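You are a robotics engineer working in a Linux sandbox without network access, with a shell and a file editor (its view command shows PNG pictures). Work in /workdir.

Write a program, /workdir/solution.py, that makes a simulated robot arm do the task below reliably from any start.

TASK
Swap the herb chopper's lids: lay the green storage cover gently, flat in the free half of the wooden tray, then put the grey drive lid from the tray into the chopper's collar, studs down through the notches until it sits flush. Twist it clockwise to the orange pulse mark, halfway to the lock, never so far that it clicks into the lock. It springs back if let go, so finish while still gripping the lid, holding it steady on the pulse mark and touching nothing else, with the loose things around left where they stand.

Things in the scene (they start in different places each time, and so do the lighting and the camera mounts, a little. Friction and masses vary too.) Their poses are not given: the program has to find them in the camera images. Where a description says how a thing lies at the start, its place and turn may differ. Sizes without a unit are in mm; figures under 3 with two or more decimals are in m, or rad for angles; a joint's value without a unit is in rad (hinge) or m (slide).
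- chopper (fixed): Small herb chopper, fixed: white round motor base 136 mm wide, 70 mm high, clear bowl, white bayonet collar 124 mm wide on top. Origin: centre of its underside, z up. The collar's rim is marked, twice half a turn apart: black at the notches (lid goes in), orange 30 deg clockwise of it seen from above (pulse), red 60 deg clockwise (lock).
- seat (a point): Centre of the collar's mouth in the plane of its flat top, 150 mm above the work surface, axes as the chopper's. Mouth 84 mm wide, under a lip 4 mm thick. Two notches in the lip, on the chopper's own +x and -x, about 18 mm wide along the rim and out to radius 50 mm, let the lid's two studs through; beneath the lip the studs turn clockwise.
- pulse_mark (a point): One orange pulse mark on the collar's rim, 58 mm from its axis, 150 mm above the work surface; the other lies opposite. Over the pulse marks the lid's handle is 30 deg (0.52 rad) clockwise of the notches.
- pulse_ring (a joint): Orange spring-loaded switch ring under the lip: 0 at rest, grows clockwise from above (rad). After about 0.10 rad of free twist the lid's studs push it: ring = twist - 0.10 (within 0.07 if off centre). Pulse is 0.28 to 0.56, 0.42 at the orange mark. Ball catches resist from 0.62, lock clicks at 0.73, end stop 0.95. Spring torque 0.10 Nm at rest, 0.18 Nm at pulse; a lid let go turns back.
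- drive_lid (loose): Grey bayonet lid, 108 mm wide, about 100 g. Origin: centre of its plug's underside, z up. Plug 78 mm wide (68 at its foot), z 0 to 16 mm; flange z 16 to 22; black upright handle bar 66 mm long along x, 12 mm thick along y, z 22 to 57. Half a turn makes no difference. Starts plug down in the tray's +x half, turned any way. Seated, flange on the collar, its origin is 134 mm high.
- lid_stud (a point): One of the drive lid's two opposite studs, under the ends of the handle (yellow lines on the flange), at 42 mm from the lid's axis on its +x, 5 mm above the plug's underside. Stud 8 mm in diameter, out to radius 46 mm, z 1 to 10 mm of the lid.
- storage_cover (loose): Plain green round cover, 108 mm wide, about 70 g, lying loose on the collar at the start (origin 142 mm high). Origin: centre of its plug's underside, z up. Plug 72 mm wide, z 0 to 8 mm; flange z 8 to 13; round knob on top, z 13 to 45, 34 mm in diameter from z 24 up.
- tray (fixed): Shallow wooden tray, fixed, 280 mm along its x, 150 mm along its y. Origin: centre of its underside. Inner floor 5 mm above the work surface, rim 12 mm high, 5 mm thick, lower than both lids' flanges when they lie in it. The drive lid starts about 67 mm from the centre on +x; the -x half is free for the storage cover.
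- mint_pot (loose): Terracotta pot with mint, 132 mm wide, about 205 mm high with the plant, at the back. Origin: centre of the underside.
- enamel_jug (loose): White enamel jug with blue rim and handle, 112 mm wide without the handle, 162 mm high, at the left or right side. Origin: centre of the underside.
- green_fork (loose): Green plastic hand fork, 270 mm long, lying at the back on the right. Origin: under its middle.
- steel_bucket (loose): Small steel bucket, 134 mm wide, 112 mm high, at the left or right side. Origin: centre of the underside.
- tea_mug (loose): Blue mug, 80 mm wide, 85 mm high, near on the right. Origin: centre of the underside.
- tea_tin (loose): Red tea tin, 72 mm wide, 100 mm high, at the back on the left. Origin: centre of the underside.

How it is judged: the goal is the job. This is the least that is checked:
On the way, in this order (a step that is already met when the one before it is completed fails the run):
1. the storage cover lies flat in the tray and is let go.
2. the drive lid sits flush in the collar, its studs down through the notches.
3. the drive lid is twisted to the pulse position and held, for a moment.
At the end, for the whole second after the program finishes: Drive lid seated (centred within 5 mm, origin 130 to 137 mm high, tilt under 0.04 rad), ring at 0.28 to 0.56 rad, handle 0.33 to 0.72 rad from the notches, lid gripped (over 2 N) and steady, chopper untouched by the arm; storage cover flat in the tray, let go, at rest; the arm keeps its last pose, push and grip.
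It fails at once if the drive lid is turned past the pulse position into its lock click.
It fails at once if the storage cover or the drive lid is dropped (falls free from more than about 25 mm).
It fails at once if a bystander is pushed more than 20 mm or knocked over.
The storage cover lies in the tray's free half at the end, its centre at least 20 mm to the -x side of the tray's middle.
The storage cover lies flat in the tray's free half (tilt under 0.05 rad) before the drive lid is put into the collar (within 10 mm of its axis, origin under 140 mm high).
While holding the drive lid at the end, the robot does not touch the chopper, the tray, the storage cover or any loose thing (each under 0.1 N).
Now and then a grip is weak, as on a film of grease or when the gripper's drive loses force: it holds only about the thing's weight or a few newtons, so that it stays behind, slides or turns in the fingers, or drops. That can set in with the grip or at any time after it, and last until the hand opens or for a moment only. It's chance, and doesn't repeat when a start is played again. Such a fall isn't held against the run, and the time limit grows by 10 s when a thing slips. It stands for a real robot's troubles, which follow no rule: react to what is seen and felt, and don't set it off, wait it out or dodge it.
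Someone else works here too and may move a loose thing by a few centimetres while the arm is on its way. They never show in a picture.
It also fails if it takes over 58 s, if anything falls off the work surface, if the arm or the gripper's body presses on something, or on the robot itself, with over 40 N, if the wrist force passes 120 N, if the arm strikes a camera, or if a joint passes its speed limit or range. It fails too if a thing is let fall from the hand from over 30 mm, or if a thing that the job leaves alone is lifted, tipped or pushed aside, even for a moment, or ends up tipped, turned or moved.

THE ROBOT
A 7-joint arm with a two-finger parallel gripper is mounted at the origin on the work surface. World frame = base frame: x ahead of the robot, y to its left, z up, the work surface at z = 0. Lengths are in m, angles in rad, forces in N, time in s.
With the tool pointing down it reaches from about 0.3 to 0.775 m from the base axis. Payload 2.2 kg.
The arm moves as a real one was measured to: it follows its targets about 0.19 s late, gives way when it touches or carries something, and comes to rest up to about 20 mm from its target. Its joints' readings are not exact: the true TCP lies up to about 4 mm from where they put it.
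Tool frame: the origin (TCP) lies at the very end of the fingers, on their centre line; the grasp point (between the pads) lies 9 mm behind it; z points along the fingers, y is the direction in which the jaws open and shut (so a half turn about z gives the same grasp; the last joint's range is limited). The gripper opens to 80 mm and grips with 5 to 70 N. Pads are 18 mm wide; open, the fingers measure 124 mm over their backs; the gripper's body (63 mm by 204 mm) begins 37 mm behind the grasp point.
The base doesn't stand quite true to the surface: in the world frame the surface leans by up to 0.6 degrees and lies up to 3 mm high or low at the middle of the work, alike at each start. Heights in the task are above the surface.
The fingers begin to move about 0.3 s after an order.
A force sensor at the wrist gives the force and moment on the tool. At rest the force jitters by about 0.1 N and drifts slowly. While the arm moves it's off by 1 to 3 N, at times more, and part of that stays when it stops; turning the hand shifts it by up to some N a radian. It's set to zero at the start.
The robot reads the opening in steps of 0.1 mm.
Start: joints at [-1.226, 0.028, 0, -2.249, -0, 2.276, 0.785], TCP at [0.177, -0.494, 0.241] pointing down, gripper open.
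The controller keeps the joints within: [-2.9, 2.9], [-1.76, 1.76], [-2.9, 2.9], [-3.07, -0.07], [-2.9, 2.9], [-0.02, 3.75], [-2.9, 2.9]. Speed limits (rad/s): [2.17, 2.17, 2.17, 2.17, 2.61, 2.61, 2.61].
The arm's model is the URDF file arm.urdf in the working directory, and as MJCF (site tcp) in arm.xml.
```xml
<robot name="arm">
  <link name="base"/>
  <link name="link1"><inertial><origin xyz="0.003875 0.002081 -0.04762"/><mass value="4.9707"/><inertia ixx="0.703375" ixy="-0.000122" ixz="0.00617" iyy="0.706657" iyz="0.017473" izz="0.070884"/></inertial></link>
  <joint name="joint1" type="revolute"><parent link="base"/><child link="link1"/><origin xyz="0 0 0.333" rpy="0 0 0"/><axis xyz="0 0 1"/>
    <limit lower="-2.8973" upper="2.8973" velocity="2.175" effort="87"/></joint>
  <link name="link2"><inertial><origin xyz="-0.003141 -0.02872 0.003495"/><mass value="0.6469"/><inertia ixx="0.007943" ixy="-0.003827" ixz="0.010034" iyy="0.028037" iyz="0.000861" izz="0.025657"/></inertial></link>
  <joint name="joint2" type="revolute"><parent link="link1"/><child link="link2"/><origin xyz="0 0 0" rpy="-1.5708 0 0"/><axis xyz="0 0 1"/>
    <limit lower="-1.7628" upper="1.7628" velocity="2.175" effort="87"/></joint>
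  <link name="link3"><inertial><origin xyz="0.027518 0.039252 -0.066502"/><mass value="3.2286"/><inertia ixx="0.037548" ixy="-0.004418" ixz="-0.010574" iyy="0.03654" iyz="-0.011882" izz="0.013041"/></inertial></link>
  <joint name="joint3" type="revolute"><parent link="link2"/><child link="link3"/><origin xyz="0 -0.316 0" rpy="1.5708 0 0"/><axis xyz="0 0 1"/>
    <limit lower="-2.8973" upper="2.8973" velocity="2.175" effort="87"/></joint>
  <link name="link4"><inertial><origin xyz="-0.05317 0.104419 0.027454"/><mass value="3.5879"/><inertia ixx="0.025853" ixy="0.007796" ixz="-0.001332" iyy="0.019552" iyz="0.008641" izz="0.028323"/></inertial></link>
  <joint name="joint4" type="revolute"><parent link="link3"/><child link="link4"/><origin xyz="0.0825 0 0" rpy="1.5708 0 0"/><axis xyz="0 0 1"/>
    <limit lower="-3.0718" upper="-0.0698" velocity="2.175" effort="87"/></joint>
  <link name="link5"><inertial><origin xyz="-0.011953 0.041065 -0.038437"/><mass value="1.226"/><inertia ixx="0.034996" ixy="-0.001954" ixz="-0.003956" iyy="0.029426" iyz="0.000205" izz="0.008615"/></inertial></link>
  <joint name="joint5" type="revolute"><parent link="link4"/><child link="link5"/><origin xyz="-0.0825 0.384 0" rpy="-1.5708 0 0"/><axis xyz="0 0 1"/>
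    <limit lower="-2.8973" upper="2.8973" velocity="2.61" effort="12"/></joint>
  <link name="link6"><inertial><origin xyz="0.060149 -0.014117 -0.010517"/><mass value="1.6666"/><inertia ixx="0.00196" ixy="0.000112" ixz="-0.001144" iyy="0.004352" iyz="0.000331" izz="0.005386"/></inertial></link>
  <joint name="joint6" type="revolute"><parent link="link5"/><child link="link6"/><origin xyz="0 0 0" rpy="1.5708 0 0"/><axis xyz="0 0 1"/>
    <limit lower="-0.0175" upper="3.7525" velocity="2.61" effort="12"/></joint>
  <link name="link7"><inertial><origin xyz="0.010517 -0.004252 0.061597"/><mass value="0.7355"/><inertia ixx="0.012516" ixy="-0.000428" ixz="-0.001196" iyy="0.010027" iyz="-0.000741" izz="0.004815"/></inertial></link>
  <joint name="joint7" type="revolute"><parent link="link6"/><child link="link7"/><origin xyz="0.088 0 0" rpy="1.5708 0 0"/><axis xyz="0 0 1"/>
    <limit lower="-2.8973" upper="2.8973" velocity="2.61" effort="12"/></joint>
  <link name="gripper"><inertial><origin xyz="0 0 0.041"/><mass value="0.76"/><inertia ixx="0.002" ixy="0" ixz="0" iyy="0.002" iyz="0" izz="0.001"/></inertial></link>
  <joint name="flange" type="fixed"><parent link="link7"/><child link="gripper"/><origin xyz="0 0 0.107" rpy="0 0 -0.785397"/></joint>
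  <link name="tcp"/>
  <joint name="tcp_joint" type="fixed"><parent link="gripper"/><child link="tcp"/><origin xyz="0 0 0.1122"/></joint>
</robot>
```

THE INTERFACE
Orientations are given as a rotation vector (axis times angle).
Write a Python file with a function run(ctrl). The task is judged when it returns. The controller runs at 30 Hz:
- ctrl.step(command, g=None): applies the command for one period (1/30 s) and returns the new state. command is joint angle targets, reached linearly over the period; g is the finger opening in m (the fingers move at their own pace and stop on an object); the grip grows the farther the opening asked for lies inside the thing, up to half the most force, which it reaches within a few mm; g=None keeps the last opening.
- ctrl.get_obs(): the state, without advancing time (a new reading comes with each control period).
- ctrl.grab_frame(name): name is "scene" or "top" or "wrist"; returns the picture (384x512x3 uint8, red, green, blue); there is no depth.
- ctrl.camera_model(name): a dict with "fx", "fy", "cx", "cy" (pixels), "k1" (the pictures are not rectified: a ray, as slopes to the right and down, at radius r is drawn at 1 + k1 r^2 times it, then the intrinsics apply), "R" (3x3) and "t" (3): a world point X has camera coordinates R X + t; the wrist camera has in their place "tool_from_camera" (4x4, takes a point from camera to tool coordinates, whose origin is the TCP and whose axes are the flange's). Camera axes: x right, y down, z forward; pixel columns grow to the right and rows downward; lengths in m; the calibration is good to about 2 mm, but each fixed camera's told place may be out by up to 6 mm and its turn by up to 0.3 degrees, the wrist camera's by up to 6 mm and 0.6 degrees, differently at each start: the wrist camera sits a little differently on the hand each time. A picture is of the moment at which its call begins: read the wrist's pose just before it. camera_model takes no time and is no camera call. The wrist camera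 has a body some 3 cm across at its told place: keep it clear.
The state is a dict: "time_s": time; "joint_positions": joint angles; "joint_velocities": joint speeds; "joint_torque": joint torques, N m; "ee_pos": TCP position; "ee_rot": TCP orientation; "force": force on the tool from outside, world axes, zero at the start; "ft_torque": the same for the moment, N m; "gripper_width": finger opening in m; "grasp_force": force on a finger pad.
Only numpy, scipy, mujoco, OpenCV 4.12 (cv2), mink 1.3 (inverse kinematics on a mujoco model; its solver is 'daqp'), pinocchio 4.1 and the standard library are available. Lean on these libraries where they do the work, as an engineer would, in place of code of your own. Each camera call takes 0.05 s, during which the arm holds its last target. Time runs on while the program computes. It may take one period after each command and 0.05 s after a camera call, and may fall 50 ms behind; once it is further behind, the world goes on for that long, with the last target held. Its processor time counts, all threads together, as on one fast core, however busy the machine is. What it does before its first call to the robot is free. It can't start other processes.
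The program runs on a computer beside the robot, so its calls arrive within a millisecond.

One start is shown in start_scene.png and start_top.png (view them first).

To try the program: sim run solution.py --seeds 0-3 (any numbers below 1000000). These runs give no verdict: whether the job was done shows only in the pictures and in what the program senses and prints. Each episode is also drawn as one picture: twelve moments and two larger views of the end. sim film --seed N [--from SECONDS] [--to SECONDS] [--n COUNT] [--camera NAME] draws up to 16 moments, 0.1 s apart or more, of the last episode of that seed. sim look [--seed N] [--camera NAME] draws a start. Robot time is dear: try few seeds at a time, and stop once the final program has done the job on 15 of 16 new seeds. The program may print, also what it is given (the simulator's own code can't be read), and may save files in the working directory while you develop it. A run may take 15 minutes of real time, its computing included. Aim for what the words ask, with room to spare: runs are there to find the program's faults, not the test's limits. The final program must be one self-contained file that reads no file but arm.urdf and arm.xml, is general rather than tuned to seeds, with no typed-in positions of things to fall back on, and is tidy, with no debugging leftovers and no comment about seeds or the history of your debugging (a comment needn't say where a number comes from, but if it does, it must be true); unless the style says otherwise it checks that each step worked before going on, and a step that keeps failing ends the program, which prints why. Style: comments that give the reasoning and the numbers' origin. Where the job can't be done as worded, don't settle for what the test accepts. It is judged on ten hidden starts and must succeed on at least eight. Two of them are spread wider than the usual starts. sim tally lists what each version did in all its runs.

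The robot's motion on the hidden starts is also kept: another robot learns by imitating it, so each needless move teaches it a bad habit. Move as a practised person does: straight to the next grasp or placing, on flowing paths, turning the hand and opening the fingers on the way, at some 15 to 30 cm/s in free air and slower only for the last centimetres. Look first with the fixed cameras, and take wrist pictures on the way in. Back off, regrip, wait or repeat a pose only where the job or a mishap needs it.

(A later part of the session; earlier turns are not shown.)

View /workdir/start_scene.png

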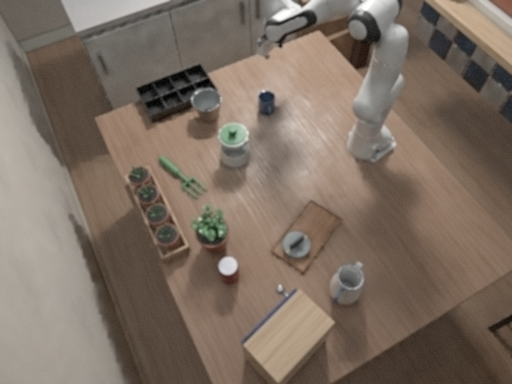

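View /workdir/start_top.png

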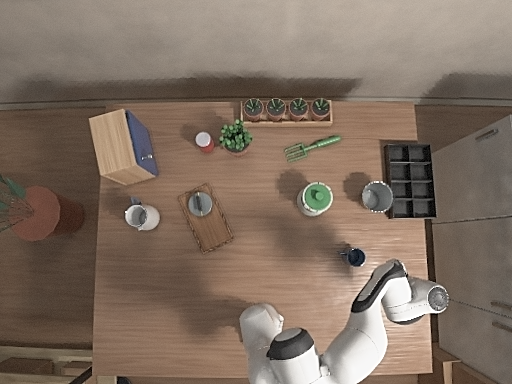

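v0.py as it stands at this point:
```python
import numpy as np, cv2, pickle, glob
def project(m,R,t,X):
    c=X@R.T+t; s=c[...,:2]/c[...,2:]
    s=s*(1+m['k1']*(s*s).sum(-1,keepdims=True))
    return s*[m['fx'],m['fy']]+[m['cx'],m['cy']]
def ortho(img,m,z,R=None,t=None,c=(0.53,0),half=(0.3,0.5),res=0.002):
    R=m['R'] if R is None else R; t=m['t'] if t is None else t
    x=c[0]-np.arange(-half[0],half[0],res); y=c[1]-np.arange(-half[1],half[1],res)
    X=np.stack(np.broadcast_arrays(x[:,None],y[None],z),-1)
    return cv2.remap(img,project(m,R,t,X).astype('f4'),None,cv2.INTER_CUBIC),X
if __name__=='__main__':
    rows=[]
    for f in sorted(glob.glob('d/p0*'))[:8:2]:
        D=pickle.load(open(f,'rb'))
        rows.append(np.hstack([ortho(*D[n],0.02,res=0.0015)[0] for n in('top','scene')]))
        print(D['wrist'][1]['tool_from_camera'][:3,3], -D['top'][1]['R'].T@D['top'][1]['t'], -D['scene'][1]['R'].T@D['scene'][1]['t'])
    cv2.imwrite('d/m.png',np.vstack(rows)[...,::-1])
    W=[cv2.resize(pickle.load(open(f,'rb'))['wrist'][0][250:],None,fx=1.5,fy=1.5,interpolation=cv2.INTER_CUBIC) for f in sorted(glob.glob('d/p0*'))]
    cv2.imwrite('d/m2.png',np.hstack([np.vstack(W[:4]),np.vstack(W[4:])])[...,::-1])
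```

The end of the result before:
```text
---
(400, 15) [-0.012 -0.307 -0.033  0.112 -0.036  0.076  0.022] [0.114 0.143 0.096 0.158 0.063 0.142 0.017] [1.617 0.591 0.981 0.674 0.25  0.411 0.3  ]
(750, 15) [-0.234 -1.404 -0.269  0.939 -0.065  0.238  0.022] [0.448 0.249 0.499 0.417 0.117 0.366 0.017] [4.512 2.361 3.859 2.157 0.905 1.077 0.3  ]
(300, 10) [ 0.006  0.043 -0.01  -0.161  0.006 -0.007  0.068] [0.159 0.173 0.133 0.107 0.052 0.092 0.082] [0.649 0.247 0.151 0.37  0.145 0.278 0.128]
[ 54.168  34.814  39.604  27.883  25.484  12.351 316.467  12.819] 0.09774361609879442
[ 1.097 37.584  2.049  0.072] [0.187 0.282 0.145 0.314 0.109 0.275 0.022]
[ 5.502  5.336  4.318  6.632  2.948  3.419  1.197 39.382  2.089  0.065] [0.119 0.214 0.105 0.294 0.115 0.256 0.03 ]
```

```bash
cd /workdir; cat >> id1.py <<'E'
print('===')
J0=J.copy();Z=[]
for q in Q:
    d.qpos[:]=q;mujoco.mj_kinematics(M,d);Z.append(d.site_xmat[0].reshape(3,3)[:,2].copy())
Z=np.array(Z)
def g(x):
    global J
    J=J0.copy();J[:,:3]+=np.cross(J0[:,3:],(Z*x[26])[:,:,None],axis=1)
    return np.r_[f(x[:26]),.05*(x[:7]-Kq),.3*(x[7:14]-Dq)]
s=least_squares(g,np.r_[Kq,Dq,400,15,37,2,np.zeros(7),.06,-.1]);p=s.x
print(p[:7],p[7:14],p[14:18],p[18:25],p[25:],s.fun[:-14].reshape(-1,7).std(0))
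E
python id1.py | sed -n '/===/,$p'
```

```text
===
[46.779 27.319 44.228 25.696 35.001 24.136  9.487] [6.392 6.38  4.277 5.664 2.987 2.286 1.08 ] [385.247  15.384  37.871   2.197] [ 0.02   0.235  0.018  0.054  0.004 -0.043 -0.027] [ 0.064 -0.116] [0.066 0.11  0.089 0.099 0.025 0.031 0.031]
```

```bash
cd /workdir; python -c "
import cv2,numpy as np,pickle,glob
log,fr,m,c,l=pickle.load(open(sorted(glob.glob('d/p1*'))[-1],'rb'))
def z(im,x,y):
    o=cv2.resize(im[y:y+90,x:x+96],None,fx=8,fy=8,interpolation=cv2.INTER_CUBIC)
    o=(255*(o/255.)**.7).astype('u1')
    for k in range(0,96,10):
        cv2.putText(o,str(x+k),(k*8+4,24),0,.45,(255,0,0));cv2.putText(o,str(y+k),(0,k*8+4),0,.45,(255,0,0))
        for j in range(0,90,10): cv2.circle(o,(k*8+4,j*8+4),1,(255,0,0),-1)
    return o
print(fr[1][0]['gripper_width'],fr[5][0]['gripper_width'])
cv2.imwrite('d/m.png',np.vstack([np.hstack([z(fr[1][1],60,250),z(fr[1][1],320,250)]),np.hstack([z(fr[5][1],140,250),z(fr[5][1],240,250)])])[...,::-1])"
```

View /workdir/d/m.png

```text
0.080456 0.011977999999999999
```

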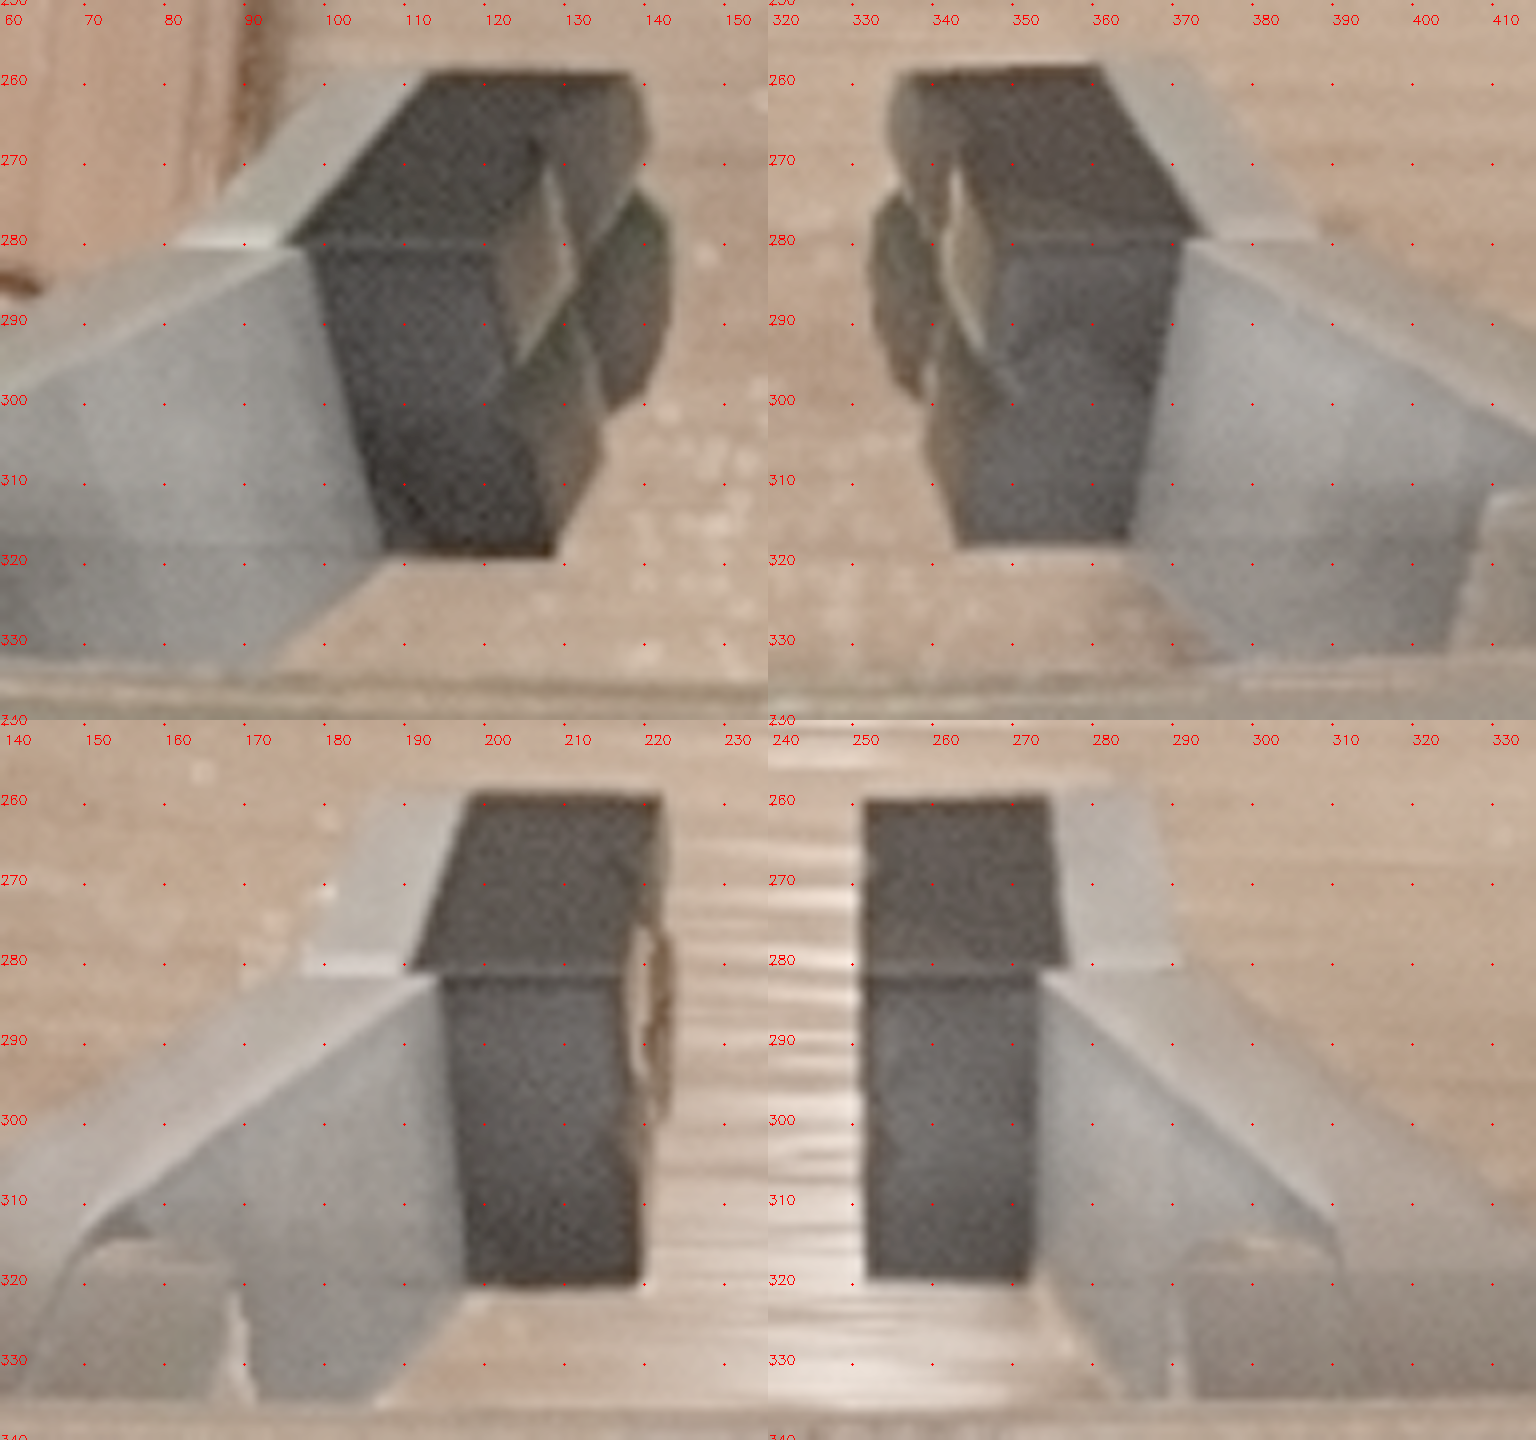

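```bash
cd /workdir; cat > tri.py <<'E'
import cv2,numpy as np,pickle,glob
from scipy.optimize import least_squares
from scipy.spatial.transform import Rotation as Rot
from v0 import project
log,fr,m,c,l=pickle.load(open(sorted(glob.glob('d/p1*'))[-1],'rb'))
U=np.array([[(113,258.5),(361,257.5),(198,259),(274.5,259)],[(95.5,280),(374,279),(190.5,281),(277.5,280.5)],[(107.5,319.3),(364.7,317.7),(198,320.5),(272,319.5)],[(138,258.5),(336.5,258.3),(222,258.8),(251.5,259.3)],[(128.7,319.3),(343.3,317.8),(219.7,320.5),(252,319.3)],[(98,281),(371.3,280),(194.5,282),(273.5,281.5)]])
T=m['tool_from_camera']
def f(x):
    P=x[3:].reshape(-1,3);R=(Rot.from_rotvec([x[1],0,x[2]]).as_matrix()@T[:3,:3]).T;t=-R@(T[:3,3]+[0,x[0],0])
    X=np.stack([(P+[0,w/2,0])*[1,s,1] for w,s in((.080456,-1),(.080456,1),(.012,-1),(.012,1))],1)
    return (project(m,R,t,X)-U).ravel()
s=least_squares(f,np.zeros(21));print(s.x[:3],(s.x[3:].reshape(-1,3)*1e3).round(1),s.fun.std())
E
python tri.py
```

```text
[ 0.00060702 -0.00406583  0.00508301] [[  9.6   9.    0.3]
 [  9.2   9.2 -12.8]
 [ -7.1   7.5 -14.3]
 [  8.2  -0.    2.5]
 [ -8.2   0.  -13. ]
 [  9.6   7.6 -13.9]] 0.2557631779359233
```

```bash
cd /workdir; python -c "
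import cv2,numpy as np,pickle,glob
log,fr,m,c,l=pickle.load(open(sorted(glob.glob('d/p1*'))[-1],'rb'))
z=lambda im,x,y:cv2.resize(im[y:y+220,x:x+220],None,fx=4,fy=4,interpolation=cv2.INTER_CUBIC)
cv2.imwrite('d/m.png',np.hstack([z(fr[2][1],145,85),z(fr[7][1],135,75)])[...,::-1])
a=fr[2][1];print(a[150,250],a[128,312],a[170,346],a[216,348],a[160,168]);a=fr[7][1];print(a[135,282],a[180,200],a[200,250],a[280,250])"
cat > cs.py <<'E'
# offline tuning of the outer loop on the identified model
import numpy as np,mujoco,itertools
M=mujoco.MjModel.from_xml_path('arm.xml');M.opt.gravity[:]=0;M.opt.timestep=1/600;M.opt.noslip_iterations=5
Kq=np.array([40,30,50,25,35,25,10.]);Dq=np.array([4,6,5,5,3,2,1.]);Kx=np.repeat([400,15.],3);Dx=np.repeat([37,2.],3)
F=np.array([.95,1.1,.63,.82,.7,.74,.52]);B=np.array([-.32,-1.6,0,.58,0,-.3,0])
def jac(d):
    j=np.zeros((6,7));mujoco.mj_jacBody(M,d,j[:3],j[3:],M.body('gripper').id);t=np.zeros((6,7));mujoco.mj_jacSite(M,d,t[:3],t[3:],0);return j,t
def sim(kp,ki,e0,v0,fc,seed):
    rg=np.random.default_rng(seed);M.dof_frictionloss[:]=F*rg.uniform(.8,1.2,7);Bt=B+rg.normal(0,1,7)*[.1,.4,.1,.25,.05,.05,.03]
    d=mujoco.MjData(M);k=mujoco.MjData(M);q0=np.array([-.2,.2,0,-2.1,0,2.3,.6]);d.qpos[:]=q0
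    mv=[(0,1.8,np.array([.6,.1,0,.2,0,-.1,.8])*rg.uniform(-1,1,7)),(1.2,1.3,np.array([0,.2,0,-.06,0,.26,0])),(1.7,.6,rg.normal(0,.01,7)*[1,1,0,1,0,1,1])]
    def ref(t):
        q=q0.copy()
        for a,T,D in mv: s=np.clip((t-a)/T,0,1);q+=D*s**3*(10-15*s+6*s*s)
        return q
    I=np.zeros(7);ts=[0];qs=[q0];E=[];P=[]
    for n in range(120):
        t=n/30;tc=t+1/30+.06;q=ref(tc);v=(ref(tc+.03)-ref(tc-.03))/.06;a=(ref(tc+.03)+ref(tc-.03)-2*q)/.03**2
        k.qpos[:]=q;mujoco.mj_forward(M,k);j,jt=jac(k);K=np.diag(Kq)+j.T*Kx@j;D=np.diag(Dq)+j.T*Dx@j;ma=np.zeros(7);mujoco.mj_mulM(M,k,ma,a)
        e=ref(t)-d.qpos;I+=ki*np.clip(e,-.01,.01)/30;E.append(jt@e)
        ts.append(t+1/30);qs.append(q+kp*e+I+np.linalg.solve(K,D@v+ma+B+fc*F*np.tanh(v/v0+e/e0)))
        A=np.array(qs[-6:])
        for _ in range(20):
            qd=np.array([np.interp(d.time-.064,ts[-6:],A[:,i]) for i in range(7)]);mujoco.mj_step1(M,d);j,_t=jac(d)
            d.qfrc_applied[:]=(np.diag(Kq)+j.T*Kx@j)@(qd-d.qpos)-1.05*(np.diag(Dq)+j.T*Dx@j)@d.qvel-Bt;mujoco.mj_step2(M,d)
    E=np.array(E)[:,:3]*1e3;n=np.linalg.norm(E,axis=1)
    return n[:70].max(),n[72:78].mean(),n[88:].mean(),np.linalg.norm(np.diff(E[88:],axis=0),axis=1).sum()
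for p in [(0,0,1e9,.02,1),(.5,2,.01,.02,.9),(.5,2,.004,.02,.85),(1,3,.01,.02,.9),(1,3,.02,.015,1),(.5,4,.008,.015,.9),(0,2,.005,.015,.9),(1,6,1,.015,1),(1.5,4,.02,.015,.9)]:
    print(p,np.mean([sim(*p,s) for s in range(6)],0).round(2))
E
python cs.py
```

View /workdir/d/m.png

```text
[107 165 115] [92 90 85] [214 140 106] [165  98  93] [191 190 183]
[223 202 138] [160 163 165] [91 89 87] [188 153 130]
(0, 0, 1000000000.0, 0.02, 1) [3.19 1.95 1.78 0.33]
(0.5, 2, 0.01, 0.02, 0.9) [2.33 0.84 0.51 0.48]
(0.5, 2, 0.004, 0.02, 0.85) [2.39 0.73 0.46 0.39]
(1, 3, 0.01, 0.02, 0.9) [2.36 0.8  0.53 0.55]
(1, 3, 0.02, 0.015, 1) [2.02 0.74 0.53 0.49]
(0.5, 4, 0.008, 0.015, 0.9) [2.19 0.67 0.44 0.46]
(0, 2, 0.005, 0.015, 0.9) [2.68 1.23 1.   0.58]
(1, 6, 1, 0.015, 1) [3.02 1.52 0.64 1.36]
(1.5, 4, 0.02, 0.015, 0.9) [3.65 1.83 0.56 0.9 ]
```

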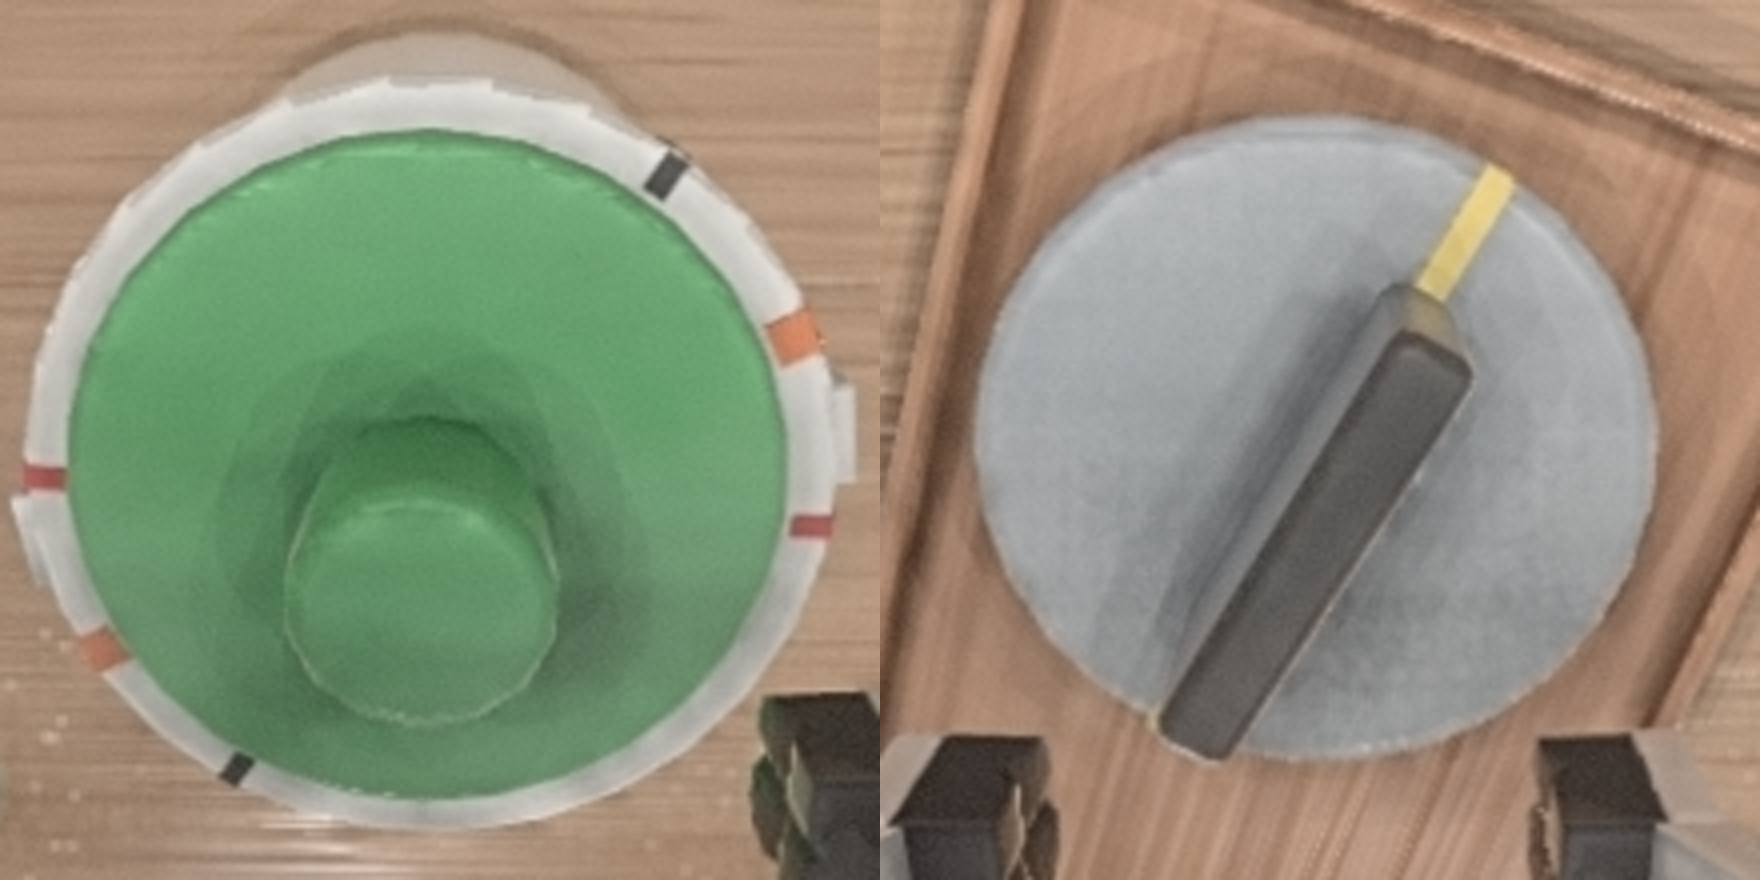

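```bash
cd /workdir; cat > part1.py <<'E'
"""Swap the herb chopper's lids and hold the drive lid on the pulse mark.

The fixed cameras give rough places. The wrist camera, calibrated on the
gripper's own pads, refines them on the way in. Paths are sums of overlapping
minimum-jerk strokes, so they flow and can be bent to a new goal at any time.
Each step is checked by sight or feel, and is tried again if it failed.

Units: m, rad, N, s. Sizes of things come from the task description.
"""
from dataclasses import dataclass, replace

import cv2
import mink
import mujoco
import numpy as np
from scipy.ndimage import gaussian_filter1d
from scipy.optimize import least_squares
from scipy.spatial.transform import Rotation

cv2.setNumThreads(1)  # processor time counts over all threads

FLANGE_R = 0.054      # both lids
COLLAR_R = 0.062
COLLAR_TOP = 0.150
TRAY_HALF = np.array([0.140, 0.075])
TRAY_FLOOR = 0.005
PULSE = np.radians(30)
UP = np.array([0.0, 0.0, 1.0])


@dataclass(frozen=True)
class Kind:
    """One of the two lids. Its place is the centre of its flange's top."""
    name: str
    top: float        # flange's top above the plug's underside
    flange: float     # flange's thickness
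    grip: float       # width of the knob or handle
    hold: float       # fingertips above the flange's top when gripping
    opening: float    # leaves 14 mm on either side of the knob or handle


# The 18 mm pads lie wholly on the knob's round part (11 to 32 mm above the
# flange), and high on the handle (0 to 35 mm), where the gripper's body is as
# far as can be above the things round the tray.
COVER = Kind("storage cover", 0.013, 0.005, 0.034, 0.012, 0.062)
LID = Kind("drive lid", 0.022, 0.006, 0.012, 0.014, 0.040)


class Failure(Exception):
    """The job cannot go on."""


class Retry(Exception):
    """A step did not work; the hand is free and the step can be tried again."""


# ------------------------------------------------------------------ geometry

def frame(rotation, position):
    matrix = np.eye(4)
    matrix[:3, :3], matrix[:3, 3] = rotation, position
    return matrix


def apply(matrix, points):
    return points @ matrix[:3, :3].T + matrix[:3, 3]


def rotation_matrix(vector):
    return cv2.Rodrigues(np.array(vector, float))[0]


def pose_frame(pose):
    """Frame of a pose (x, y, z, yaw, lean about world x, lean about world y)."""
    lean = rotation_matrix([pose[4], pose[5], 0])
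    return frame(lean @ rotation_matrix(pose[3] * UP), pose[:3])


def frame_pose(matrix):
    """Inverse of pose_frame."""
    z = matrix[:3, 2]
    lean = np.cross(UP, z) / np.sinc(np.arccos(min(z[2], 1.0)) / np.pi)
    x = rotation_matrix(-lean) @ matrix[:3, 0]
    return np.r_[matrix[:3, 3], np.arctan2(x[1], x[0]), lean[:2]]


def level_pose(xy, z, yaw=0.0):
    return np.r_[xy[:2], z, yaw, 0.0, 0.0]


def tilt(pose):
    return np.hypot(pose[4], pose[5])


def apart(a, b):
    """Distance in the plane of the work surface."""
    return np.hypot(a[0] - b[0], a[1] - b[1])


def radial(angle):
    return np.stack([np.cos(angle), np.sin(angle), np.zeros_like(angle)], -1)


def nearest(angle, to, period=np.pi):
    """The equivalent of `angle` that is closest to `to`."""
    return to + (angle - to + period / 2) % period - period / 2


# The "hand" frame is the tool frame turned over about x, so that its z is up
# when the fingers point down, like that of a lid which it holds.
HAND_FROM_TOOL = np.diag([1.0, -1.0, -1.0, 1.0])


def hand_frame(obs):
    return frame(rotation_matrix(obs["ee_rot"]), obs["ee_pos"]) @ HAND_FROM_TOOL


# -------------------------------------------------------------------- vision

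class View:
    """A picture and where it was taken from. Unseen points sample as NaN."""

    def __init__(self, image, model, from_world):
        self.image = np.asarray(image, np.float32)
        self.model = model
        self.from_world = from_world
        self.eye = np.linalg.inv(from_world)[:3, 3]

    def project(self, points):
        m = self.model
        local = apply(self.from_world, points)
        slope = local[..., :2] / np.maximum(local[..., 2:], 1e-3)
        # The cap stops the distortion from folding far rays into the picture.
        r2 = np.minimum((slope ** 2).sum(-1, keepdims=True), 3.0)
        return slope * (1 + m["k1"] * r2) * [m["fx"], m["fy"]] + [m["cx"], m["cy"]]

    def at_pixels(self, pixels):
        return cv2.remap(self.image, pixels.astype(np.float32), None,
                         cv2.INTER_LINEAR, borderValue=(np.nan,) * 3)

    def at(self, points):
        return self.at_pixels(self.project(points))

    def hide(self, points):
        """Blank out the convex body that the points span."""
        hull = cv2.convexHull(self.project(points).round().astype(np.int32))
        cv2.fillConvexPoly(self.image, hull, (np.nan,) * 3)


def plane_grid(centre, half, z, step):
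    x, y = (c + step * np.arange(-round(h / step), round(h / step) + 1)
            for c, h in zip(centre[:2], half))
    return np.stack(np.broadcast_arrays(x[:, None], y[None, :], z), -1)


def ramp(value, zero, one):
    return np.nan_to_num(np.clip((value - zero) / (one - zero), 0, 1))


def tint(rgb):
    """Greenness (G - R) and warmth (R - B) as shares of the brightness.

    In pictures the cover's greenness is about 0.15, the wood's warmth 0.12 or
    more, and both are near 0 on the grey lid and the white collar.
    """
    total = rgb.sum(-1) + 1.0
    return (rgb[..., 1] - rgb[..., 0]) / total, (rgb[..., 0] - rgb[..., 2]) / total


def likeness(kind, rgb):
    """0 to 1: how much a colour looks like the lid's."""
    green, warm = tint(rgb)
    if kind is COVER:
        return ramp(green, 0.02, 0.06) * ramp(green + warm, 0.0, 0.03)
    return ramp(abs(warm), 0.08, 0.045) * ramp(abs(green), 0.06, 0.035)


def find_disc(view, kind, grid):
    """Best place on a grid for a flange of the lid's colour, and its score 0 to 1."""
    step = grid[1, 0, 0] - grid[0, 0, 0]
    r = np.linalg.norm(plane_grid((0, 0), (0.07, 0.07), 0, step), axis=-1)

    def mean(values, where):
        return cv2.filter2D(values, -1, (where / where.sum()).astype(np.float32),
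                            borderType=cv2.BORDER_CONSTANT)

    rgb = view.at(grid)
    like = likeness(kind, rgb)
    brim = (r > 0.038) & (r < FLANGE_R - 0.002)
    score = (np.minimum(mean(like, brim), mean(like, r < FLANGE_R - 0.002))
             - mean(like, (r > FLANGE_R + 0.003) & (r < 0.068)))
    if kind is LID:
        # The bucket, jug and tin are grey and round too, but have no black bar.
        light = np.nan_to_num(rgb.sum(-1))
        score *= 0.5 + 0.5 * ramp(mean(light, r < 0.02) / (mean(light, brim) + 1), 0.97, 0.88)
    best = np.unravel_index(score.argmax(), score.shape)
    return grid[best], score[best]


def find_tray(view, lid):
    """Pose of the 280 x 150 mm outline round the drive lid, +x to the lid's half."""
    step, half = 0.002, 0.28
    grid = plane_grid(lid, (half, half), 0.010, step)
    light = np.log(view.at(grid).sum(-1) + 10)
    # Wood on wood: the rim shows as a thin line, lighter or darker than what is
    # beside it. The cap keeps other things' strong edges from outvoting it.
    slopes = [np.nan_to_num(cv2.Sobel(light, -1, i, 1 - i)) / 8 for i in (0, 1)]
    middle = np.full(2, round(half / step))
    length, width = np.round((TRAY_HALF - 0.002) / step).astype(int)
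    # The lid lies 10 to 106 mm along the tray from its centre, within 36 mm
    # across (in grid steps).
    rows = np.arange(-53 - length, -5 + length + 1)
    cols = np.arange(-18 - width, 18 + width + 1)

    def best_at(yaw):
        c, s = np.cos(yaw), np.sin(yaw)
        turn = np.array([[c, s], [-s, c]])
        warp = np.c_[turn, middle + turn @ [cols[0], rows[0]]]
        gx, gy = (cv2.warpAffine(g, warp, (len(cols), len(rows)),
                                 flags=cv2.WARP_INVERSE_MAP | cv2.INTER_LINEAR) for g in slopes)
        along, across = abs(c * gx + s * gy), abs(c * gy - s * gx)
        ends = cv2.blur(np.clip(along - across / 2, 0, 0.05), (2 * width + 1, 3))
        sides = cv2.blur(np.clip(across - along / 2, 0, 0.05), (3, 2 * length + 1))
        ends, sides = ends[:, width:-width], sides[length:-length]
        score = (ends[:-2 * length] + ends[2 * length:]
                 + 2 * (sides[:, :-2 * width] + sides[:, 2 * width:])) / 0.3
        i, j = np.unravel_index(score.argmax(), score.shape)
        centre = lid[:2] + turn.T @ [rows[i + length], cols[j + width]] * step
        return score[i, j], yaw, tuple(centre)

    yaw = max(map(best_at, np.radians(np.arange(-180, 180, 3))))[1]
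    score, yaw, centre = max(map(best_at, yaw + np.radians(np.arange(-2, 2.1, 0.5))))
    return level_pose(centre, 0.0, yaw), score


def fit_edges(view, outline, strength, guess, spread, reaches):
    """Fit a model's edges to a picture. Returns its parameters and the share
    of edge points that were found within a pixel of the model.

    outline(params) gives points on the edges and their directions, running
    anticlockwise round the inside as the camera sees it. strength(inner, outer)
    rates an edge between two colours. `spread` is how far each parameter may
    plausibly be from the guess; `reaches` are the passes' search widths in pixels.
    """
    params, share = np.array(guess, float), 0.0
    for reach in reaches:
        points, directions = outline(params)
        pixels = view.project(points)
        along = view.project(points + 1e-4 * directions) - pixels
        outward = along[:, ::-1] * [-1, 1] / np.linalg.norm(along, axis=1, keepdims=True)
        offsets = np.arange(-reach - 1.5, reach + 1.6, 0.5)
        colours = view.at_pixels(pixels[:, None] + offsets[:, None] * outward[:, None])
        rating = np.nan_to_num(strength(colours[:, :-4], colours[:, 4:]))
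        rating = gaussian_filter1d(rating, 1.5, axis=1)
        peak = rating[:, 1:-1].argmax(1) + 1
        before, top, after = (rating[np.arange(len(peak)), peak + k] for k in (-1, 0, 1))
        found = (top > 4) & (top > before) & (top >= after)  # 4 grey levels: above noise
        if found.mean() < 0.25:
            return params, 0.0
        subpixel = (after - before) / np.maximum(2 * top - before - after, 1e-6) / 4
        edge = pixels + (offsets[2:-2][peak] + subpixel)[:, None] * outward

        def misses(scaled):
            miss = (view.project(outline(guess + scaled * spread)[0]) - edge) * outward
            return np.r_[miss.sum(1)[found], scaled]

        fit = least_squares(misses, (params - guess) / spread + 1e-3, loss="cauchy",
                            f_scale=max(0.5, reach / 6), x_scale=1e3, ftol=1e-3, max_nfev=12)
        params = guess + fit.x * spread
        share = (abs(fit.fun[:found.sum()]) < 1.0).sum() / len(found)
    return params, share


# Four edges of the black pad on a finger, as (x, y from the pad's face, z) in
# the tool frame, triangulated from wrist pictures at two openings.
PAD_EDGES = 1e-3 * np.array([
    [[9.6, 2.5, -2.7], [9.6, 8.0, -2.7]],
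    [[9.6, 9.0, -3.7], [9.2, 9.2, -14.8]],
    [[8.0, 7.6, -16.9], [-5.6, 7.5, -17.3]],
    [[-7.1, 6.5, -17.3], [-7.1, 1.0, -17.3]]])


def fit_mount(image, model, width):
    """The wrist camera's true place on the tool, from where it sees the pads.

    Its told place may be 6 mm out, twice the plug's play in the collar. The
    0.6 degrees of its turn are taken up in the place, which leaves under 1 mm
    of error within 8 cm of the fingertips.
    """
    told = np.array(model["tool_from_camera"])
    view = View(image, model, np.linalg.inv(told))
    starts, spans = PAD_EDGES[:, 0] + [0, width / 2, 0], PAD_EDGES[:, 1] - PAD_EDGES[:, 0]
    points = np.vstack([starts + s * spans for s in np.linspace(0, 1, 8)])
    points = np.vstack([points, points * [1, -1, 1]])
    directions = np.tile(spans, (8, 1))
    directions = np.vstack([directions, directions * [-1, 1, -1]])

    def darker_inside(inner, outer):
        return 50 * np.log((outer.sum(-1) + 300) / (inner.sum(-1) + 300))

    # A coarse search first: 6 mm is some 15 pixels here.
    steps = np.arange(-7, 7.1, 1.0) * 1e-3
    shifts = np.stack(np.meshgrid(steps, steps, steps), -1).reshape(-1, 3)
    along = view.project(points + 0.01 * directions) - view.project(points)
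    outward = (along[:, ::-1] * [-2, 2] / np.linalg.norm(along, axis=1, keepdims=True))[::3]
    pixels = view.project(points[::3] + shifts[:, None])
    rating = darker_inside(view.at_pixels(pixels - outward), view.at_pixels(pixels + outward))
    shift = shifts[np.nansum(np.tanh(rating / 10), axis=1).argmax()]

    def correction(p):
        return frame(rotation_matrix(p[3] * UP), p[:3])

    params, share = fit_edges(view, lambda p: (apply(correction(p), points), directions),
                              darker_inside, np.r_[shift, 0], np.full(4, 0.005), (3, 2))
    return np.linalg.inv(correction(params)) @ told, share


def gripper_hulls(width):
    """Corners of the two fingers and the gripper's body in the hand frame."""
    def box(xs, ys, z):
        return [(x, y, z) for x in xs for y in ys]

    finger = np.array(box((-0.011, 0.011), (-0.001, 0.016), 0.0)
                      + box((-0.012, 0.012), (0.0, 0.028), 0.046)) + [0, width / 2, 0]
    body = np.array(box((-0.032, 0.022), np.linspace(-0.1, 0.1, 5), 0.046))
    return finger, finger * [1, -1, 1], body


CIRCLE = radial(np.linspace(0, 2 * np.pi, 90, endpoint=False))
CIRCLE_TANGENTS = np.cross(UP, CIRCLE)


def fit_flange(view, kind, guess, lean, reaches=(14, 5, 2)):
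    """Pose of a lid from its flange's outline; `lean` is how far it may tilt."""
    def pose(p):
        return np.r_[p[:3], guess[3], p[3:]]

    def outline(p):
        axes = rotation_matrix([p[3], p[4], 0])
        out = CIRCLE @ axes.T
        points = p[:3] + FLANGE_R * out
        # Where the flange's side faces the camera, its lower edge is the outline.
        faces = ((view.eye - points) * out).sum(1) > 0
        return points - np.outer(faces, kind.flange * axes[:, 2]), CIRCLE_TANGENTS @ axes.T

    def strength(inner, outer):
        red, green, blue = np.moveaxis(inner - outer, -1, 0)
        if kind is COVER:
            return green - red
        if on_collar:
            return -red * likeness(LID, inner) * likeness(LID, outer)
        return blue - red

    on_collar = False
    params, share = fit_edges(view, outline, strength, np.delete(guess, 3),
                              np.array([0.03, 0.03, 0.01, lean, lean]), reaches)
    return pose(params), share


ANGLES = np.radians(np.arange(0, 360, 0.5))


def ring_colours(view, pose, radii):
    """Colours round a pose's axis, by radius and by ANGLES from the world's x."""
    unturned = pose_frame(pose * [1, 1, 1, 0, 1, 1])
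    return view.at(apply(unturned, radii[:, None, None] * radial(ANGLES)))


def handle_yaw(view, lid):
    """Direction of the drive lid's yellow lines, or None if neither shows."""
    rgb = ring_colours(view, lid, np.linspace(0.039, 0.050, 8))
    yellow = ramp((rgb[..., 1] - rgb[..., 2]) / (rgb.sum(-1) + 1), 0.04, 0.10).mean(0)
    yellow = gaussian_filter1d(yellow.reshape(2, -1).sum(0), 5, mode="wrap")
    return ANGLES[yellow.argmax()] if yellow.max() > 0.2 else None


# The rim's black, orange and red marks: angle from the notch, and width as
# measured in wrist pictures.
MARKS = ((0.0, 0.004), (-PULSE, 0.006), (-2 * PULSE, 0.003))


def fit_collar(view, guess):
    """Pose of the collar's mouth, x through the notches, or None."""
    def whiter_inside(inner, outer):
        return inner[..., 2] - outer[..., 2]  # wood and all three marks lack blue

    def fit(points, directions, start, reaches):
        def outline(p):
            axes = rotation_matrix(p[3] * UP)
            return points @ axes.T + p[:3], directions @ axes.T

        params, share = fit_edges(view, outline, whiter_inside, start[:4],
                                  np.array([0.01, 0.01, 0.001, 0.05]), reaches)
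        return np.r_[params, 0, 0], share

    points, directions = [COLLAR_R * CIRCLE], [CIRCLE_TANGENTS]
    pose, _ = fit(points[0], directions[0], guess, (9, 3))

    rgb = ring_colours(view, pose, np.linspace(0.058, 0.061, 4))
    green, warm = tint(rgb)
    light = np.nan_to_num(rgb.sum(-1))
    black = ramp(light / (np.percentile(light, 60) + 1), 0.8, 0.6) * likeness(LID, rgb)
    orange = ramp(warm, 0.1, 0.2) * ramp(green + warm, 0.02, 0.05)
    red = ramp(-green, 0.08, 0.15) * ramp(green + warm, 0.06, 0.03)
    votes = sum(np.roll(mark.mean(0), round(-angle / ANGLES[1]))
                for mark, (angle, _) in zip((black, orange, red), MARKS))
    votes = gaussian_filter1d(votes.reshape(2, -1).sum(0), 3, mode="wrap")
    if votes.max() < 1.5:  # of six marks, each worth up to 1
        return None
    pose[3] = ANGLES[votes.argmax()]

    for angle, width in MARKS:
        for out in radial(np.array([angle, angle + np.pi])):
            for side in (-1, 1):
                for radius in (0.0585, 0.0595, 0.0605):
                    points.append(radius * out + side * width / 2 * np.cross(UP, out))
                    directions.append(side * out)
    pose, share = fit(np.vstack(points), np.vstack(directions), pose, (3, 2))
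    return pose if share > 0.45 else None
E
cat > t1.py <<'E'
from part1 import *
import pickle,glob,time
np.set_printoptions(precision=1,suppress=True,linewidth=200)
def fixed(im,m): return View(im,m,frame(m['R'],m['t']))
out=[]
for f in sorted(glob.glob('d/p0*')):
    D=pickle.load(open(f,'rb'));t=time.time()
    T,s=fit_mount(*D['wrist'],D['obs']['gripper_width']);C=T@np.linalg.inv(D['wrist'][1]['tool_from_camera'])
    print('mount',C[:3,3]*1e3,round(C[1,0]*1e3,1),s,round(time.time()-t,3))
    for n in('top','scene'):
        v=fixed(*D[n]);t=time.time()
        c,sc=find_disc(v,COVER,plane_grid((.52,0),(.33,.6),.155,.003));l,sl=find_disc(v,LID,plane_grid((.52,0),(.33,.6),.027,.003));t1=time.time();tr,st=find_tray(v,l)
        print('  ',n,c*1e3,round(sc,2),l*1e3,round(sl,2),tr[:4]*1e3,round(st,2),apply(np.linalg.inv(pose_frame(tr)),l)*1e3,round(t1-t,3),round(time.time()-t1,3))
log,fr,m,c,l=pickle.load(open(sorted(glob.glob('d/p1*'))[0],'rb'))
for o,im in fr:
    T,s=fit_mount(im,m,o['gripper_width']);C=T@np.linalg.inv(m['tool_from_camera']);print(C[:3,3]*1e3,C[1,0]*1e3,s)
T,s=fit_mount(fr[0][1],m,fr[0][0]['gripper_width'])
for i,(o,im) in enumerate(fr):
    H=hand_frame(o);v=View(im,m,np.linalg.inv(H@HAND_FROM_TOOL@T))
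    for h in gripper_hulls(o['gripper_width']): v.hide(apply(H,h))
    t=time.time()
    if i<5:
        p,s=fit_flange(v,COVER,level_pose(c,c[2]),.001);p2,_=fit_flange(v,COVER,p,.1,(3,));k=fit_collar(v,p-[0,0,.005,0,0,0]);print(p*1e3,round(s,2),p2*1e3,k*1e3,time.time()-t)
    else:
        p,s=fit_flange(v,LID,level_pose(l,l[2]),.001);p2,_=fit_flange(v,LID,p,.1,(3,));print(p*1e3,round(s,2),p2*1e3,handle_yaw(v,p),time.time()-t)
    out.append(np.nan_to_num(v.image).astype('u1'))
cv2.imwrite('d/m.png',np.hstack([out[2],out[5],out[7]])[...,::-1])
E
python t1.py
```

View /workdir/d/m.png

```text
mount [ 8.9  7.5 -1.9] 2.2 0.265625 0.021
   top [424. 279. 155.] 0.99 [472. -69.  27.] 0.93 [417.7 -70.3   0.  -87.3] 0.76 [54.  6. 27.] 0.044 0.046
   scene [436. 276. 155.] 0.96 [481. -72.  27.] 0.98 [ 428.2  -76.5    0.  -104.7] 0.32 [52. 10. 27.] 0.041 0.046
mount [-5. -7. -6.] -0.0 0.0 0.011
   top [ 490. -306.  155.] 0.98 [589. 192.  27.] 0.96 [513.5 163.    0.  218.2] 0.7 [80. 12. 27.] 0.038 0.045
   scene [ 475. -309.  155.] 0.91 [574. 195.  27.] 0.97 [ 653.8  161.3    0.  3071.8] 0.37 [ 82. -28.  27.] 0.039 0.046
mount [-7.  6. -7.] 0.0 0.0 0.01
   top [ 586. -249.  155.] 0.97 [583. 267.  27.] 0.95 [ 541.5  286.8    0.  -445.1] 0.81 [46.  0. 27.] 0.039 0.046
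   scene [ 580. -234.  155.] 0.9 [574. 279.  27.] 0.98 [ 541.2  299.1    0.  -392.7] 0.44 [38. -6. 27.] 0.038 0.047
mount [-3.6  4.2  6.2] -2.1 0.328125 0.017
   top [592. 171. 155.] 0.99 [ 616. -270.   27.] 0.98 [ 559.3 -235.7    0.  -453.8] 0.67 [66. -6. 27.] 0.039 0.046
   scene [595. 168. 155.] 0.97 [ 619. -273.   27.] 0.95 [ 566.5 -239.1    0.  -445.1] 0.54 [62. -8. 27.] 0.039 0.046
mount [-3.  1. -2.] 0.0 0.0 0.01
   top [439. 285. 155.] 1.0 [ 559. -279.   27.] 0.98 [ 492.2 -263.8    0.  -340.3] 0.7 [68.  8. 27.] 0.04 0.047
   scene [442. 288. 155.] 0.97 [ 562. -273.   27.] 0.96 [ 516.7 -244.7    0.  -331.6] 0.36 [ 52. -12.  27.] 0.038 0.046
mount [-3.  6.  4.] 0.0 0.0 0.009
   top [ 550. -126.  155.] 0.96 [553. 141.  27.] 0.95 [ 493.6  146.6    0.  -331.6] 0.77 [58. 14. 27.] 0.039 0.046
   scene [ 553. -126.  155.] 0.89 [556. 144.  27.] 0.97 [ 500.   165.9    0.  -305.4] 0.44 [60. -4. 27.] 0.039 0.046
mount [0. 5. 4.] -0.0 0.0 0.01
   top [ 508. -240.  155.] 0.91 [601. 141.  27.] 0.92 [ 574.1  149.8    0.  -174.5] 0.64 [28. -4. 27.] 0.04 0.046
   scene [ 517. -237.  155.] 0.88 [610. 144.  27.] 0.98 [ 578.3  159.8    0.  -174.5] 0.67 [ 34. -10.  27.] 0.039 0.046
mount [ 6. -6. -1.] 0.0 0.0 0.011
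   top [475. 195. 155.] 0.99 [ 610. -126.   27.] 0.98 [ 550.  -136.1    0.   331.6] 0.73 [ 60. -10.  27.] 0.039 0.047
   scene [469. 201. 155.] 0.95 [ 601. -123.   27.] 0.95 [ 542.2 -130.     0.   322.9] 0.49 [ 58. -12.  27.] 0.039 0.046
[ 6. -7. -4.] 2.4446725295250872e-17 0.0
[ 3. -7.  2.] 2.4446725295250872e-17 0.0
[-5.  7.  7.] 2.4446725295250872e-17 0.0
[-5.  7.  7.] 2.4446725295250872e-17 0.0
[ 7. -7. -5.] 2.4446725295250872e-17 0.0
[2. 6. 2.] 2.4446725295250872e-17 0.0
[ 6. -5. -4.] 2.4446725295250872e-17 0.0
[ 7. -4.  0.] 2.4446725295250872e-17 0.0
[ 7. -6.  0.] 2.4446725295250872e-17 0.0
[ 7. -6.  0.] 2.4446725295250872e-17 0.0
[ 563.7 -121.6  153.5    0.    -0.     0. ] 1.0 [ 563.7 -121.6  153.5    0.    -0.5    0.1] [ 563.  -122.   152.3 2531.4    0.     0. ] 0.0226895809173584
[ 564.2 -121.2  154.5    0.    -0.     0. ] 0.99 [ 564.2 -121.1  154.3    0.    -5.7    6.8] [ 563.3 -121.6  152.3 2533.7    0.     0. ] 0.025789499282836914
[ 564.4 -121.   155.     0.    -0.     0.1] 0.99 [ 564.5 -120.9  154.7    0.    -3.    10.2] [ 563.6 -121.5  152.5 2535.9    0.     0. ] 0.026142358779907227
[ 560.8 -126.7  155.5    0.    -0.    -0. ] 0.22 [ 559.7 -127.   156.5    0.     0.2  -49.2] [ 566.3 -125.   152.  2533.2    0.     0. ] 0.026625394821166992
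[ 564.1 -121.1  154.1    0.    -0.     0. ] 0.98 [ 564.1 -121.   154.     0.    -5.8    4.3] [ 563.3 -121.5  152.3 2532.8    0.     0. ] 0.025665283203125
[567.5 145.9  26.8   0.   -0.    0. ] 0.97 [567.6 146.   27.    0.  -18.4   9.4] 2.5830872929516078 0.016933441162109375
[567.8 148.2  26.6   0.   -0.    0. ] 0.97 [567.9 148.3  26.5   0.   -6.7   4.6] 2.5830872929516078 0.016503572463989258
[557.8 136.6  29.6   0.   -0.   -0. ] 0.0 [557.8 136.6  29.6   0.   -0.   -0. ] 2.949606435870417 0.00855875015258789
[556.5 136.9  28.9   0.   -0.   -0. ] 0.0 [556.5 136.9  28.9   0.   -0.   -0. ] 2.9583330821303884 0.010066032409667969
[556.8 137.4  28.9   0.   -0.   -0. ] 0.0 [556.8 137.4  28.9   0.   -0.   -0. ] 2.9408797896104453 0.009156465530395508
```

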